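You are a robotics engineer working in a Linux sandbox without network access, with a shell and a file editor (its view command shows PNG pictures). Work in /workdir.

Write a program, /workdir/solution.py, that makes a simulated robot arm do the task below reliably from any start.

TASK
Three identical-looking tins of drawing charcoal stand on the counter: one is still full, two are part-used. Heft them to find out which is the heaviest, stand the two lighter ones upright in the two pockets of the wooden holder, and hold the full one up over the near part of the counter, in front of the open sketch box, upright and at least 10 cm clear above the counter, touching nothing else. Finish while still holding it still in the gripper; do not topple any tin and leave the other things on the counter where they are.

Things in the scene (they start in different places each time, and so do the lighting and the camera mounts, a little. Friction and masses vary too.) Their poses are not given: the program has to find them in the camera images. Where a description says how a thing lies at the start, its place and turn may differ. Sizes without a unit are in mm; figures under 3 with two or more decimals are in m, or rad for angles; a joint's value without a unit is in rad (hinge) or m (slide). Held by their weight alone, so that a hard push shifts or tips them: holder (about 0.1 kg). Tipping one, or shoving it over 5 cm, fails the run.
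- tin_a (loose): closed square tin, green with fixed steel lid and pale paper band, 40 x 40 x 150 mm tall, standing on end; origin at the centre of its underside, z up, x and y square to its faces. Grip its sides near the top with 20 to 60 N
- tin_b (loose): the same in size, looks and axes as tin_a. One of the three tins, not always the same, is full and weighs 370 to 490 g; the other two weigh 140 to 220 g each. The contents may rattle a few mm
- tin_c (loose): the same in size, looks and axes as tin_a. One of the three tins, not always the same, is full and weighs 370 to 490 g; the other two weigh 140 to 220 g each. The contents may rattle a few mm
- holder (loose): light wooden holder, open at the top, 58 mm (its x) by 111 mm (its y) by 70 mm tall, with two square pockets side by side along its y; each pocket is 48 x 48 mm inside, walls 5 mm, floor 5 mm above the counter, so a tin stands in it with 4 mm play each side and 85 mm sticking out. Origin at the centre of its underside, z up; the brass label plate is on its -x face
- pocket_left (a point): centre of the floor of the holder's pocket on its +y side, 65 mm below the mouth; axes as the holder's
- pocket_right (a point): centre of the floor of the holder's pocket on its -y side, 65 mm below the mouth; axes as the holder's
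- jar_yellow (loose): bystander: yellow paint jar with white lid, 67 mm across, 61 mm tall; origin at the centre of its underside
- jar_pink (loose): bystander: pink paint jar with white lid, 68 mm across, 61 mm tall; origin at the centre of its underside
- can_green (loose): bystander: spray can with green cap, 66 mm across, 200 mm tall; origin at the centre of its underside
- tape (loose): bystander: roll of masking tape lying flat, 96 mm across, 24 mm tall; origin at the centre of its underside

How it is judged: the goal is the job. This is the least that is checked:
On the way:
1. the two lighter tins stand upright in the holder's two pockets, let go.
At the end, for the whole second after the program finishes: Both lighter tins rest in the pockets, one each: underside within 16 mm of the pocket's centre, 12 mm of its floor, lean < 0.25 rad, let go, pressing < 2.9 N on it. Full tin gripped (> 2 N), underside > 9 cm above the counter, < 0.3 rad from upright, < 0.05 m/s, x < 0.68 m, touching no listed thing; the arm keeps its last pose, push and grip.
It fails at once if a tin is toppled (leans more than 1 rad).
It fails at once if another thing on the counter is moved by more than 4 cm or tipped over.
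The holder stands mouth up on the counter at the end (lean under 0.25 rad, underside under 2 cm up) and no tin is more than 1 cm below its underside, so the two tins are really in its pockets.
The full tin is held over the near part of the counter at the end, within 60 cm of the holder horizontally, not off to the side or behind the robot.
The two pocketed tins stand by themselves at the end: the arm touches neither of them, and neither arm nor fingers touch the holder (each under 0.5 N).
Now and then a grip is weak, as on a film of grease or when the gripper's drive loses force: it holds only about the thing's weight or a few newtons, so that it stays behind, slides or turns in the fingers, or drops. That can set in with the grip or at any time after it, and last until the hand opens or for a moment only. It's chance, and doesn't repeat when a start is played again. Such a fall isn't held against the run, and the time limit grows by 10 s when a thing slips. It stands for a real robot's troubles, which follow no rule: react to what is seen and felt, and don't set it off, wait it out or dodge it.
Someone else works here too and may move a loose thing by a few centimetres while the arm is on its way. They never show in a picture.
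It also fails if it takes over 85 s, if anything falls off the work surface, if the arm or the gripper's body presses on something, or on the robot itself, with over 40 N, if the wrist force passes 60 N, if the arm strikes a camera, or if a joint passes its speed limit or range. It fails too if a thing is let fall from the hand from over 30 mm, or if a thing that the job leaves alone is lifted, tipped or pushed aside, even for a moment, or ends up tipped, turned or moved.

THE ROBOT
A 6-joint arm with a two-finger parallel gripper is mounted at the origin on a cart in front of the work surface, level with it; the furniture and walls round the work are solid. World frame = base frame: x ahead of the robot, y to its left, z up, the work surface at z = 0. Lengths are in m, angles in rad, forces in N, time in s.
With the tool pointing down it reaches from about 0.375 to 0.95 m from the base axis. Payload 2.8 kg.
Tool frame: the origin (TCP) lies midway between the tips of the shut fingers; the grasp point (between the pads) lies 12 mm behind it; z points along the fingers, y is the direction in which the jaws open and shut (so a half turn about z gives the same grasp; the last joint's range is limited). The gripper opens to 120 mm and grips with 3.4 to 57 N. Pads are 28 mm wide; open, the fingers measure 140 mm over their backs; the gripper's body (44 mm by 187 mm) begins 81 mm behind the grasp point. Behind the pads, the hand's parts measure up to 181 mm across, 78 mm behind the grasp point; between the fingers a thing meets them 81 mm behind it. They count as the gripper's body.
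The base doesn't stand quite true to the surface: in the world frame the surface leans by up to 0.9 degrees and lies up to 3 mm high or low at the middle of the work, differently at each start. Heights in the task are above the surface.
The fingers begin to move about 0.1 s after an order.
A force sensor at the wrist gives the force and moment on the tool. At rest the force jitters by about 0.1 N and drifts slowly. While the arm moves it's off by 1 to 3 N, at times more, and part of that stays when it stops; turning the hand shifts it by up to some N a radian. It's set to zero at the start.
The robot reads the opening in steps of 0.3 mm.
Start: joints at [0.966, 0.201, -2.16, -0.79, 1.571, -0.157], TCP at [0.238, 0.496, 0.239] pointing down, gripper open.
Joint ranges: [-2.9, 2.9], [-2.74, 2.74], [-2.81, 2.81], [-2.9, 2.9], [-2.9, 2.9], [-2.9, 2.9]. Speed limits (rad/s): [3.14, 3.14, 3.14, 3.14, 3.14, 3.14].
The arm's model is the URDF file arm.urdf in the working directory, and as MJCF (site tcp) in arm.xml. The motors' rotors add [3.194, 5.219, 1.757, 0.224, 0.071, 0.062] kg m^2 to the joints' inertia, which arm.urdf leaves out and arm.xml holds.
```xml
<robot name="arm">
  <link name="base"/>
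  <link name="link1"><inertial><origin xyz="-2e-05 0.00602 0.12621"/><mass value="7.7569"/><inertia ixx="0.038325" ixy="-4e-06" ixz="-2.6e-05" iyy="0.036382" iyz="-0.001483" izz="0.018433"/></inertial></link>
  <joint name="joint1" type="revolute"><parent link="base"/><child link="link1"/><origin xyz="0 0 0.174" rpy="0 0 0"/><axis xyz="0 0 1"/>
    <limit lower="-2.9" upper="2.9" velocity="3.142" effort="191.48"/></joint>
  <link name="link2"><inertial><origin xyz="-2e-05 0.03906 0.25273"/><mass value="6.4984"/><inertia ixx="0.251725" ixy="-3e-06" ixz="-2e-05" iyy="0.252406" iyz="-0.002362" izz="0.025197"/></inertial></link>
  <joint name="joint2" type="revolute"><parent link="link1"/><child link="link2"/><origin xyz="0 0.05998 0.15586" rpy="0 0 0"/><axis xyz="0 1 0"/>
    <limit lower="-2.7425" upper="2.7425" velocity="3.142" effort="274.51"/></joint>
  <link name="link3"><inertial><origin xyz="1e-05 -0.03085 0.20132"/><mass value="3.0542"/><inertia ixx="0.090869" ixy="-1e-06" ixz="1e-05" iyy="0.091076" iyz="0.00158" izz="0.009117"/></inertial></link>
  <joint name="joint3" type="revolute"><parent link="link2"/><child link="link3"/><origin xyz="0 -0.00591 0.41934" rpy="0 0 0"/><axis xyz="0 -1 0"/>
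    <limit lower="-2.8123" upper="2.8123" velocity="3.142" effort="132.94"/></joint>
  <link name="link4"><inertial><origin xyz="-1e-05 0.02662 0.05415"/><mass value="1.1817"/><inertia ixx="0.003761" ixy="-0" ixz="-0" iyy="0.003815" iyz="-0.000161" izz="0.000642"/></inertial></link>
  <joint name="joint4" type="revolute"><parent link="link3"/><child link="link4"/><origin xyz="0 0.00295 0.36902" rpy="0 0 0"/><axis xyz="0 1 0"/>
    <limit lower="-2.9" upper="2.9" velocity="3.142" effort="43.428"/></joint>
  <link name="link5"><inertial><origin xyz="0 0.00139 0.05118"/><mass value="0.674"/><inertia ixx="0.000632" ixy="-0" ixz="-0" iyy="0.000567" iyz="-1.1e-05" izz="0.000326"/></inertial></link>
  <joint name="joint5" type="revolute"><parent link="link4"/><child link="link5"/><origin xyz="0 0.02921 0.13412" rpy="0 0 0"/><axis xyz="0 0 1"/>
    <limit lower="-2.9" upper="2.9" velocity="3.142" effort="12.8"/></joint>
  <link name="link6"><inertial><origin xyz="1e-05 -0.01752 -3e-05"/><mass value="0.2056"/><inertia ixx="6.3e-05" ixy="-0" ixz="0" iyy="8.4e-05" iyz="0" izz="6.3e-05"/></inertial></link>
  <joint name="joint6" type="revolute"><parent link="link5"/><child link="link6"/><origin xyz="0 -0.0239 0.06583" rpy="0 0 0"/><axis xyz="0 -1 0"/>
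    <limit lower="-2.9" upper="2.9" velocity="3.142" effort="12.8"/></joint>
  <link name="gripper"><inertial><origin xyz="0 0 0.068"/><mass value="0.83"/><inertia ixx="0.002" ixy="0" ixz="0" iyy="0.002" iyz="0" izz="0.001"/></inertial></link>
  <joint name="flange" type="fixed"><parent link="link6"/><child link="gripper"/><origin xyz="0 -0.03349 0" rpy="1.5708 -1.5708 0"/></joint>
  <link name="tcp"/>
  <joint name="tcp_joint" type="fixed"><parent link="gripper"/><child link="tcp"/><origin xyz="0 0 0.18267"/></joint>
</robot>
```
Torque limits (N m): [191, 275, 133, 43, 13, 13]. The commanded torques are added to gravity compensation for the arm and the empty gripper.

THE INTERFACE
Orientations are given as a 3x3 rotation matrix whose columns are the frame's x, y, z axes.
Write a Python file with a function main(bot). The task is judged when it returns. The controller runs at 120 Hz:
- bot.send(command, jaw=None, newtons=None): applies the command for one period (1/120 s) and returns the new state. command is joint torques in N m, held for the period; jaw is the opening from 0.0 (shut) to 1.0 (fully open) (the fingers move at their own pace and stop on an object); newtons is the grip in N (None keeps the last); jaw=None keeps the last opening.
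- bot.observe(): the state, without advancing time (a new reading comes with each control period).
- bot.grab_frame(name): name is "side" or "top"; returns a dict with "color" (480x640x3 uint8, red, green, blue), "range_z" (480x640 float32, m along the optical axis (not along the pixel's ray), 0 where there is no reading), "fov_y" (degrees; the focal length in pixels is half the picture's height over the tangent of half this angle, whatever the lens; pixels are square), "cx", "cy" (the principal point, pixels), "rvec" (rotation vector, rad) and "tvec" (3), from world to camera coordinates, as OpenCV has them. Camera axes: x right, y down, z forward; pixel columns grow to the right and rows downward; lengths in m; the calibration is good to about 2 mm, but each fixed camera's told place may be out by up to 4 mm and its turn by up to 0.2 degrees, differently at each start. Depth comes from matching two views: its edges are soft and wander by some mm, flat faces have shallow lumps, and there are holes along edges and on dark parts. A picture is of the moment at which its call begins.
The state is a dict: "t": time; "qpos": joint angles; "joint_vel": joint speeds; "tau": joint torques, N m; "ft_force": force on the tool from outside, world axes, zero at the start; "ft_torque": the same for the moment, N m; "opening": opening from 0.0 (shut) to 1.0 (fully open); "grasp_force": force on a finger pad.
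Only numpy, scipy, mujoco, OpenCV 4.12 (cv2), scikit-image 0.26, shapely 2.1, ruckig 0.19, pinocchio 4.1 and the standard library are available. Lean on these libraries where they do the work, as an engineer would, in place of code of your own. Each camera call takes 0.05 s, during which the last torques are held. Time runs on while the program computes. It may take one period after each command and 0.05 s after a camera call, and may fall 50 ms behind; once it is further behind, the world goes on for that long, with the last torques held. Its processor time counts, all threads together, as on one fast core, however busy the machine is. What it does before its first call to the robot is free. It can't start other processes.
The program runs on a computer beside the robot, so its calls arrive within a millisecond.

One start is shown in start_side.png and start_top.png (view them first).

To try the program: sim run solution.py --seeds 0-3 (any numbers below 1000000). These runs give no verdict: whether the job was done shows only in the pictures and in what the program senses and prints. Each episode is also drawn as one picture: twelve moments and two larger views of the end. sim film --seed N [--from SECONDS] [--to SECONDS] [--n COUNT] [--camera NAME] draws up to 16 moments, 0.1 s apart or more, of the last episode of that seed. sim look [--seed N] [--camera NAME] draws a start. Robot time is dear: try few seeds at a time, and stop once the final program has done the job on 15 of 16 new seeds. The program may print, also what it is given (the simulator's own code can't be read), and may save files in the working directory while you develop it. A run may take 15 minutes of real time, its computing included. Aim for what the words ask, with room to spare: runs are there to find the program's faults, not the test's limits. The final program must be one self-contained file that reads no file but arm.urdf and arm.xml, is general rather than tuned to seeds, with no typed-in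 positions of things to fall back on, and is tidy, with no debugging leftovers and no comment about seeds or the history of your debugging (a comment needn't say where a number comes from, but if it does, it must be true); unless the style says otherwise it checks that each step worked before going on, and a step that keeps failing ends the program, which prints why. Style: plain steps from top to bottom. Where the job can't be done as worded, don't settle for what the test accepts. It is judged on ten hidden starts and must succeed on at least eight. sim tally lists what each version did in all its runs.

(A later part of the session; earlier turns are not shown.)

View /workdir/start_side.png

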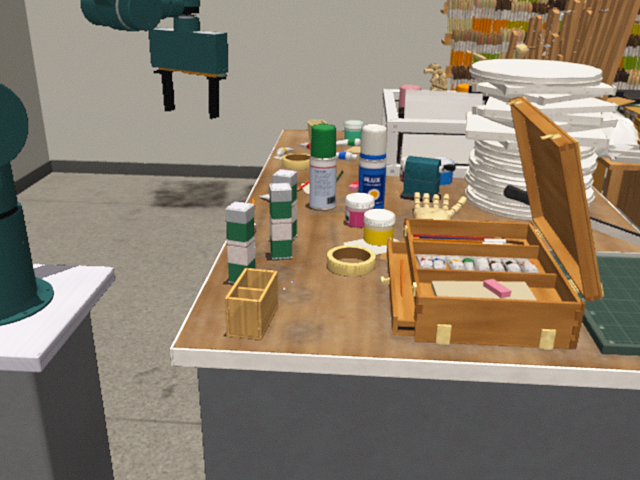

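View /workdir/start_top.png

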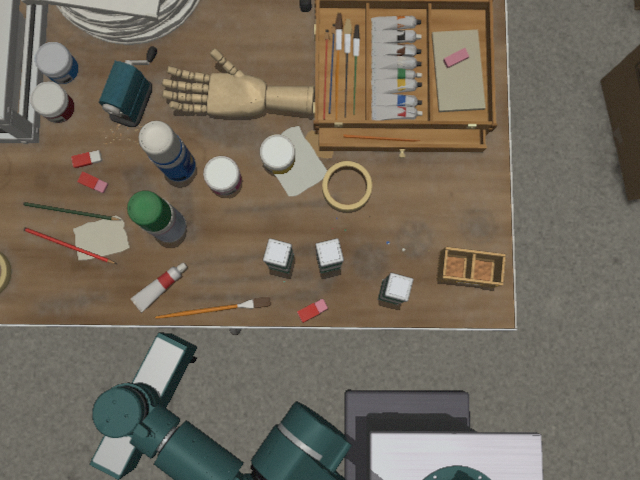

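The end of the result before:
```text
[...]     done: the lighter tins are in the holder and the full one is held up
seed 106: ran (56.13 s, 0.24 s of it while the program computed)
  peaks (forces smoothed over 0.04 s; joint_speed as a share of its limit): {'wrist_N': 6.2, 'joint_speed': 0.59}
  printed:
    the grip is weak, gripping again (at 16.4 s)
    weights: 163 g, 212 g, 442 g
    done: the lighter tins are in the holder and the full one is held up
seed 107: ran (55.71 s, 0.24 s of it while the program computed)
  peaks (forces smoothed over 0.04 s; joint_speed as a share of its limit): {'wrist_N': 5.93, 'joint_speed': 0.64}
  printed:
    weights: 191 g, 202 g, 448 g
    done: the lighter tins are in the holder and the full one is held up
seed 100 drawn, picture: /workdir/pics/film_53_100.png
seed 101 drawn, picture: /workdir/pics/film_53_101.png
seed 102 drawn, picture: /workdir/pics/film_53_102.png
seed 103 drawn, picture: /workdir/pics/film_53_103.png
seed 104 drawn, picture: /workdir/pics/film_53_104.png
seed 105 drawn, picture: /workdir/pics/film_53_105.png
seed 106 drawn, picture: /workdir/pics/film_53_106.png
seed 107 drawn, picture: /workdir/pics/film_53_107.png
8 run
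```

```bash
cd /workdir; sim run solution.py --seeds 108-115 | grep -v drawn; python3 -c "
import cv2,glob,numpy as np
for k in (0,1):
    ims=[cv2.imread(glob.glob('pics/film_*_%d.png'%s)[0])[675:] for s in range(100+8*k,108+8*k)]
    ims=[np.hstack([i[80:350,130:520],i[30:340,780:1130][:270+40][40:]]) if 0 else np.hstack([i[40:350,130:520],i[30:340,760:1160]]) for i in ims]
    cv2.imwrite('fin%d.png'%k,np.vstack([np.hstack(ims[i:i+2]) for i in range(0,8,2)]))"
```

View /workdir/fin0.png

View /workdir/fin1.png

```text
seed 108: ran (66.24 s, 0.35 s of it while the program computed)
  peaks (forces smoothed over 0.04 s; joint_speed as a share of its limit): {'wrist_N': 9.3, 'joint_speed': 0.67}; upsets: ['holder was moved 27 mm at 2.3 s']
  printed:
    hefting: something on the counter has been moved (at 2.6 s)
    the grip is weak, gripping again (at 7.8 s)
    hefting: the grip has weakened (at 9.8 s)
    weights: 154 g, 190 g, 451 g
    done: the lighter tins are in the holder and the full one is held up
seed 109: ran (56.43 s, 0.25 s of it while the program computed)
  peaks (forces smoothed over 0.04 s; joint_speed as a share of its limit): {'wrist_N': 6.04, 'joint_speed': 0.64}
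  printed:
    the grip is weak, gripping again (at 4.2 s)
    weights: 188 g, 188 g, 441 g
    done: the lighter tins are in the holder and the full one is held up
seed 110: ran (58.12 s, 0.26 s of it while the program computed)
  peaks (forces smoothed over 0.04 s; joint_speed as a share of its limit): {'wrist_N': 5.89, 'joint_speed': 0.66}
  printed:
    weights: 173 g, 217 g, 435 g
    the grip is weak, gripping again (at 25.0 s)
    done: the lighter tins are in the holder and the full one is held up
seed 111: ran (77.38 s, 0.32 s of it while the program computed)
  peaks (forces smoothed over 0.04 s; joint_speed as a share of its limit): {'wrist_N': 6.1, 'joint_speed': 0.63}
  printed:
    weights: 182 g, 186 g, 484 g
    the grip is weak, gripping again (at 36.0 s)
    standing a tin in the holder: the grip has weakened (at 37.9 s)
    the grip is weak, gripping again (at 44.0 s)
    standing a tin in the holder: the tin came down on the holder's rim (at 50.5 s)
    done: the lighter tins are in the holder and the full one is held up
seed 112: ran (55.54 s, 0.19 s of it while the program computed)
  peaks (forces smoothed over 0.04 s; joint_speed as a share of its limit): {'wrist_N': 6.29, 'joint_speed': 0.64}
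  printed:
    weights: 210 g, 220 g, 447 g
    done: the lighter tins are in the holder and the full one is held up
seed 113: ran (58.94 s, 0.16 s of it while the program computed)
  peaks (forces smoothed over 0.04 s; joint_speed as a share of its limit): {'wrist_N': 5.88, 'joint_speed': 0.62}
  printed:
    the grip is weak, gripping again (at 4.1 s)
    weights: 185 g, 187 g, 435 g
    done: the lighter tins are in the holder and the full one is held up
seed 114: ran (60.54 s, 0.17 s of it while the program computed)
  peaks (forces smoothed over 0.04 s; joint_speed as a share of its limit): {'wrist_N': 6.0, 'joint_speed': 0.63}
  printed:
    the grip is weak, gripping again (at 4.1 s)
    the grip is weak, gripping again (at 5.8 s)
    the grip is weak, gripping again (at 13.9 s)
    weights: 189 g, 195 g, 420 g
    done: the lighter tins are in the holder and the full one is held up
seed 115: ran (56.48 s, 0.19 s of it while the program computed)
  peaks (forces smoothed over 0.04 s; joint_speed as a share of its limit): {'wrist_N': 5.86, 'joint_speed': 0.65}
  printed:
    the grip is weak, gripping again (at 17.1 s)
    weights: 180 g, 200 g, 422 g
    done: the lighter tins are in the holder and the full one is held up
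8 run
```

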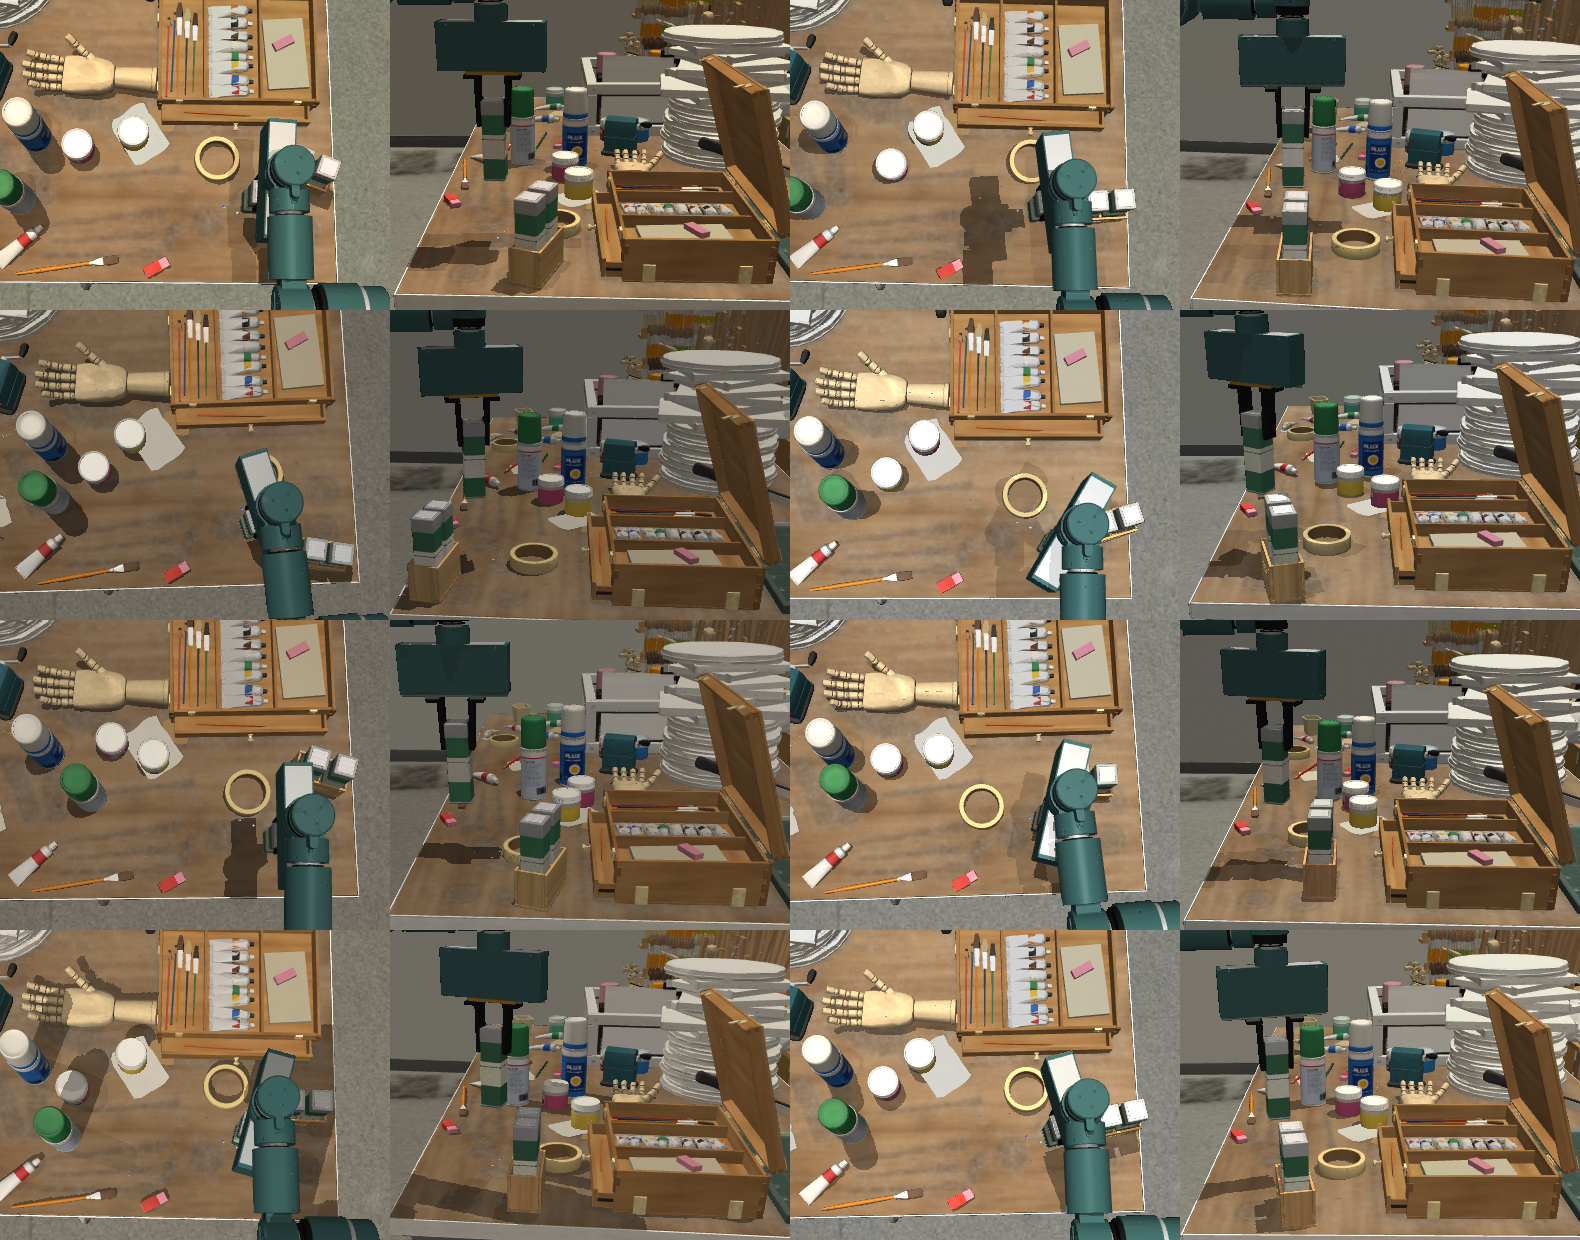

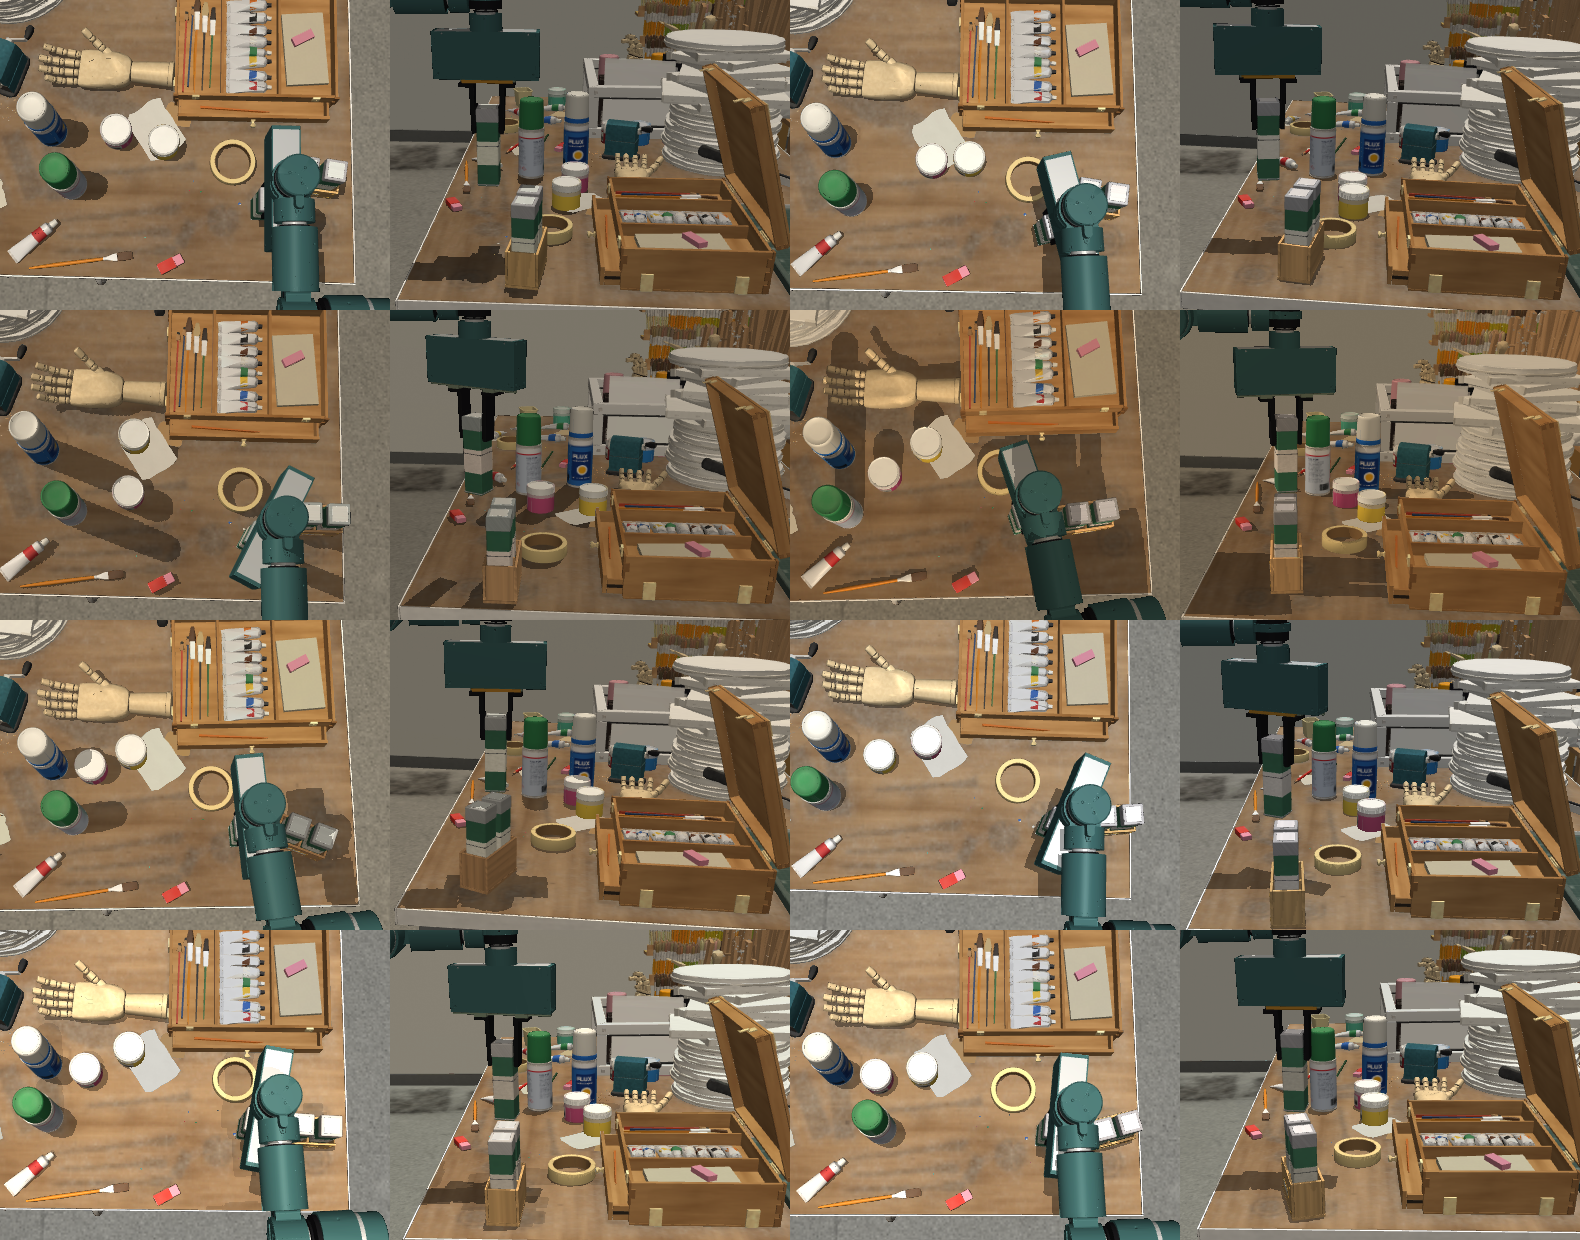

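```bash
cd /workdir; sim film --seed 111 --from 48.5 --to 54 --n 12 --camera side; sim tally | tail -25; rm -f exp.py dbg.py; grep -nE "seed|DEBUG|ruckig" solution.py; cp $(ls -t pics/* | head -1) m.png
```

View /workdir/m.png

```text
picture: /workdir/pics/part_0_111.png
version 1, grab.py: 16 runs, on seeds 0-15; peak wrist force 1 N, highest fall 0 mm, largest shift of a thing to be left alone 0 mm
version 2, exp.py: 2 runs, on seeds 0,3; peak wrist force 54 N, highest fall 5 mm, largest shift of a thing to be left alone 1 mm
version 3, exp.py: 1 runs, on seeds 0; peak wrist force 2 N, highest fall 0 mm, largest shift of a thing to be left alone 0 mm
version 4, dbg.py: 4 runs, on seeds 0-3; peak wrist force 6 N, highest fall 0 mm, largest shift of a thing to be left alone 2 mm
version 5, dbg.py: 4 runs, on seeds 0-3; peak wrist force 6 N, highest fall 0 mm, largest shift of a thing to be left alone 277 mm
version 6, dbg.py: 4 runs, on seeds 0-3; peak wrist force 7 N, highest fall 0 mm, largest shift of a thing to be left alone 451 mm
version 7, dbg.py: 4 runs, on seeds 0,4-6; peak wrist force 8 N, highest fall 1 mm, largest shift of a thing to be left alone 317 mm
version 8, dbg.py: 8 runs, on seeds 6-13; peak wrist force 6 N, highest fall 2 mm, largest shift of a thing to be left alone 493 mm
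version 9, dbg.py: 1 runs, on seeds 11; peak wrist force 7 N, highest fall 3 mm, largest shift of a thing to be left alone 240 mm
version 10, dbg.py: 1 runs, on seeds 12; peak wrist force 6 N, highest fall 6 mm, largest shift of a thing to be left alone 334 mm
version 11, solution.py as it stands: 16 runs, on seeds 100-115; peak wrist force 9 N, highest fall 2 mm, largest shift of a thing to be left alone 458 mm
```

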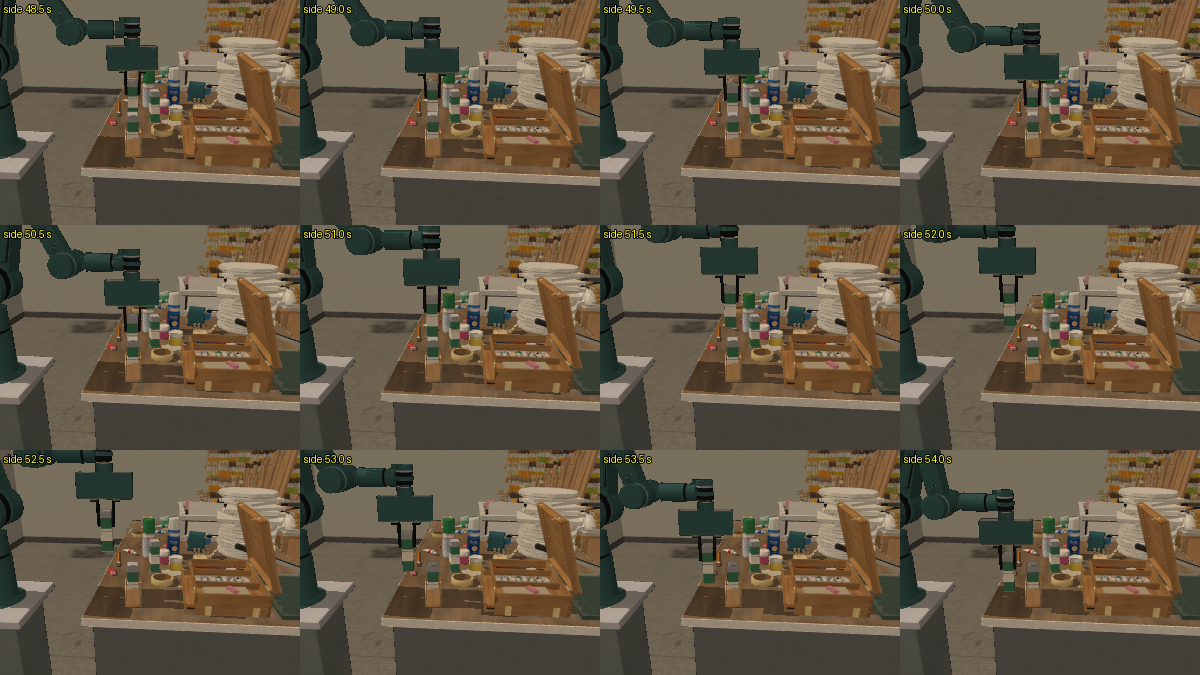

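```bash
cd /workdir; for s in $(seq 100 115); do sim look --seed $s --camera top >/dev/null; done; python3 -c "
import cv2,glob,numpy as np
ims=[]
for s in range(100,116):
    e=cv2.imread(glob.glob('pics/film_*_%d.png'%s)[0])[675:,:600];b=cv2.imread('pics/look_%d.png'%s)
    if s==100:print(b.shape,e.shape)
    b=cv2.resize(b,(600,450),interpolation=cv2.INTER_AREA);g=lambda x:cv2.cvtColor(x,cv2.COLOR_BGR2GRAY)
    ims.append(np.dstack([g(e),g(e),g(b)])[20:340,20:500])
cv2.imwrite('m.png',np.vstack([np.hstack(ims[i:i+4]) for i in range(0,16,4)]))
import pickle
L=pickle.load(open('data/r_19788571.pkl','rb'));print([e for e in L[1] if 'pick' in e][-1],L[0][-1,5:8])"
```

View /workdir/m.png

```text
[ WARN:0@0.063] global loadsave.cpp:275 findDecoder imread_('pics/look_100.png'): can't open/read file: check file path/integrity
Traceback (most recent call last):
  File "<string>", line 6, in <module>
    if s==100:print(b.shape,e.shape)
                    ^^^^^^^
AttributeError: 'NoneType' object has no attribute 'shape'
```

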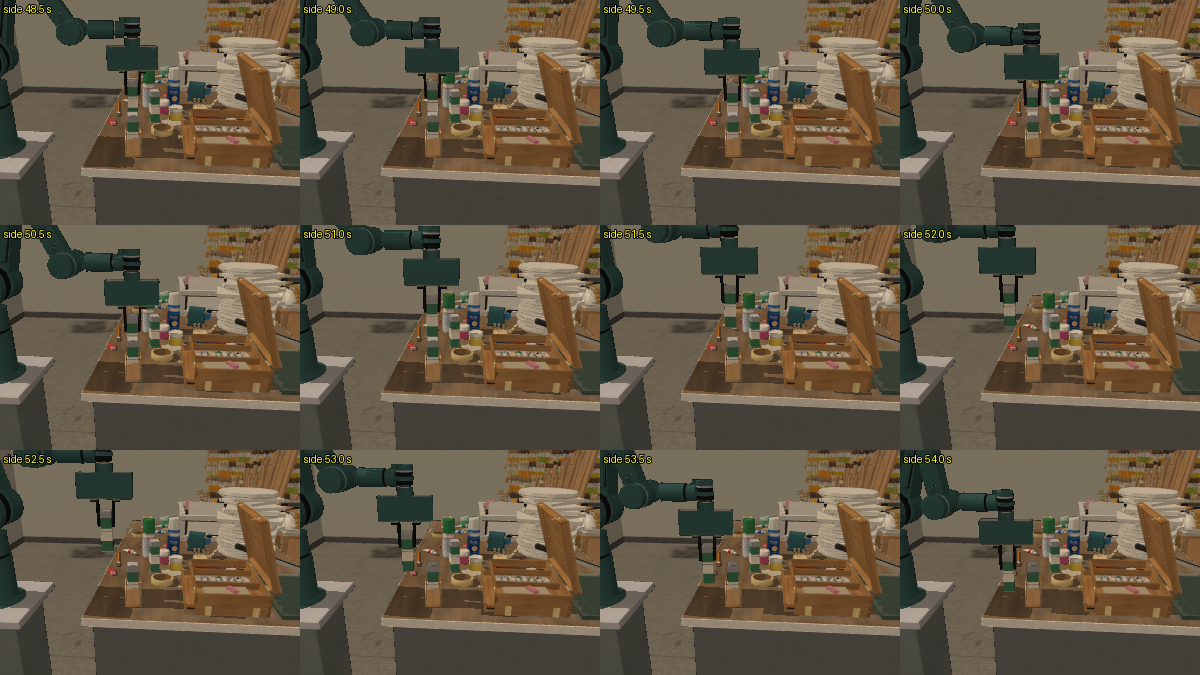

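```bash
cd /workdir; python3 -c "
import cv2,glob,os,numpy as np
ims=[];lk=sorted(glob.glob('pics/look_*'),key=os.path.getmtime)[-16:];print(lk)
for s,f in zip(range(100,116),lk):
    e=cv2.imread(glob.glob('pics/film_*_%d.png'%s)[0])[675:,:600];b=cv2.imread(f)
    if s==100:print(b.shape,e.shape)
    b=cv2.resize(b,(600,450),interpolation=cv2.INTER_AREA);g=lambda x:cv2.cvtColor(x,cv2.COLOR_BGR2GRAY)
    ims.append(np.dstack([g(e),g(e),g(b)])[20:340,20:500])
cv2.imwrite('m.png',np.vstack([np.hstack(ims[i:i+4]) for i in range(0,16,4)]))
import pickle
L=pickle.load(open('data/r_19788571.pkl','rb'));print([e for e in L[1] if 'pick' in e][-1],L[0][-1,5:8])"
```

View /workdir/m.png

```text
['pics/look_7.png', 'pics/look_8.png', 'pics/look_9.png', 'pics/look_10.png', 'pics/look_11.png', 'pics/look_12.png', 'pics/look_13.png', 'pics/look_14.png', 'pics/look_15.png', 'pics/look_16.png', 'pics/look_17.png', 'pics/look_18.png', 'pics/look_19.png', 'pics/look_20.png', 'pics/look_21.png', 'pics/look_22.png']
(480, 640, 3) (450, 600, 3)
37.92 pick w 2.04 pose [422.8, 177.8, 117.0, 65.5] gz 0.103 [ 0.52095102 -0.06560941  0.19106314]
```

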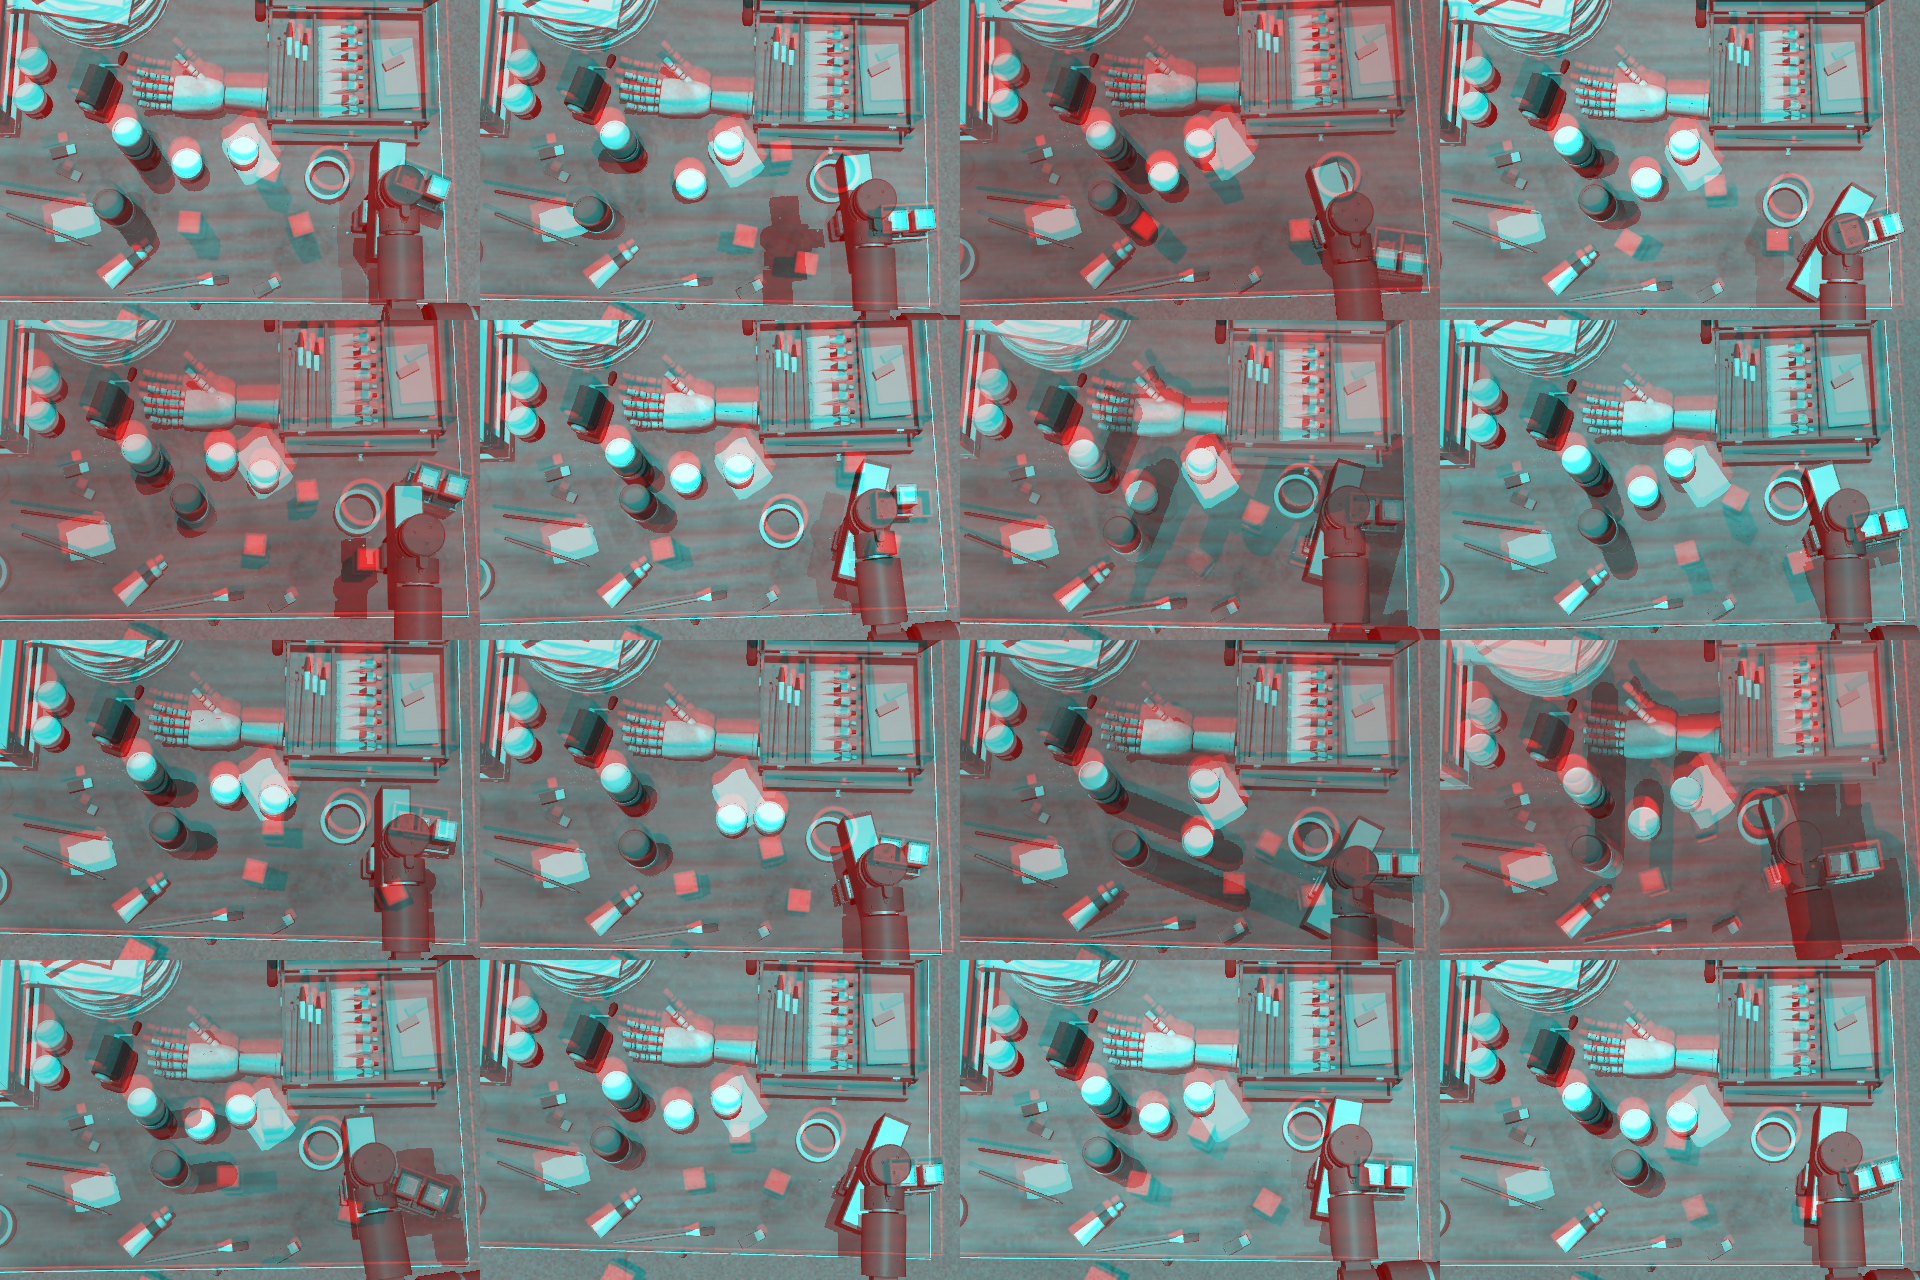

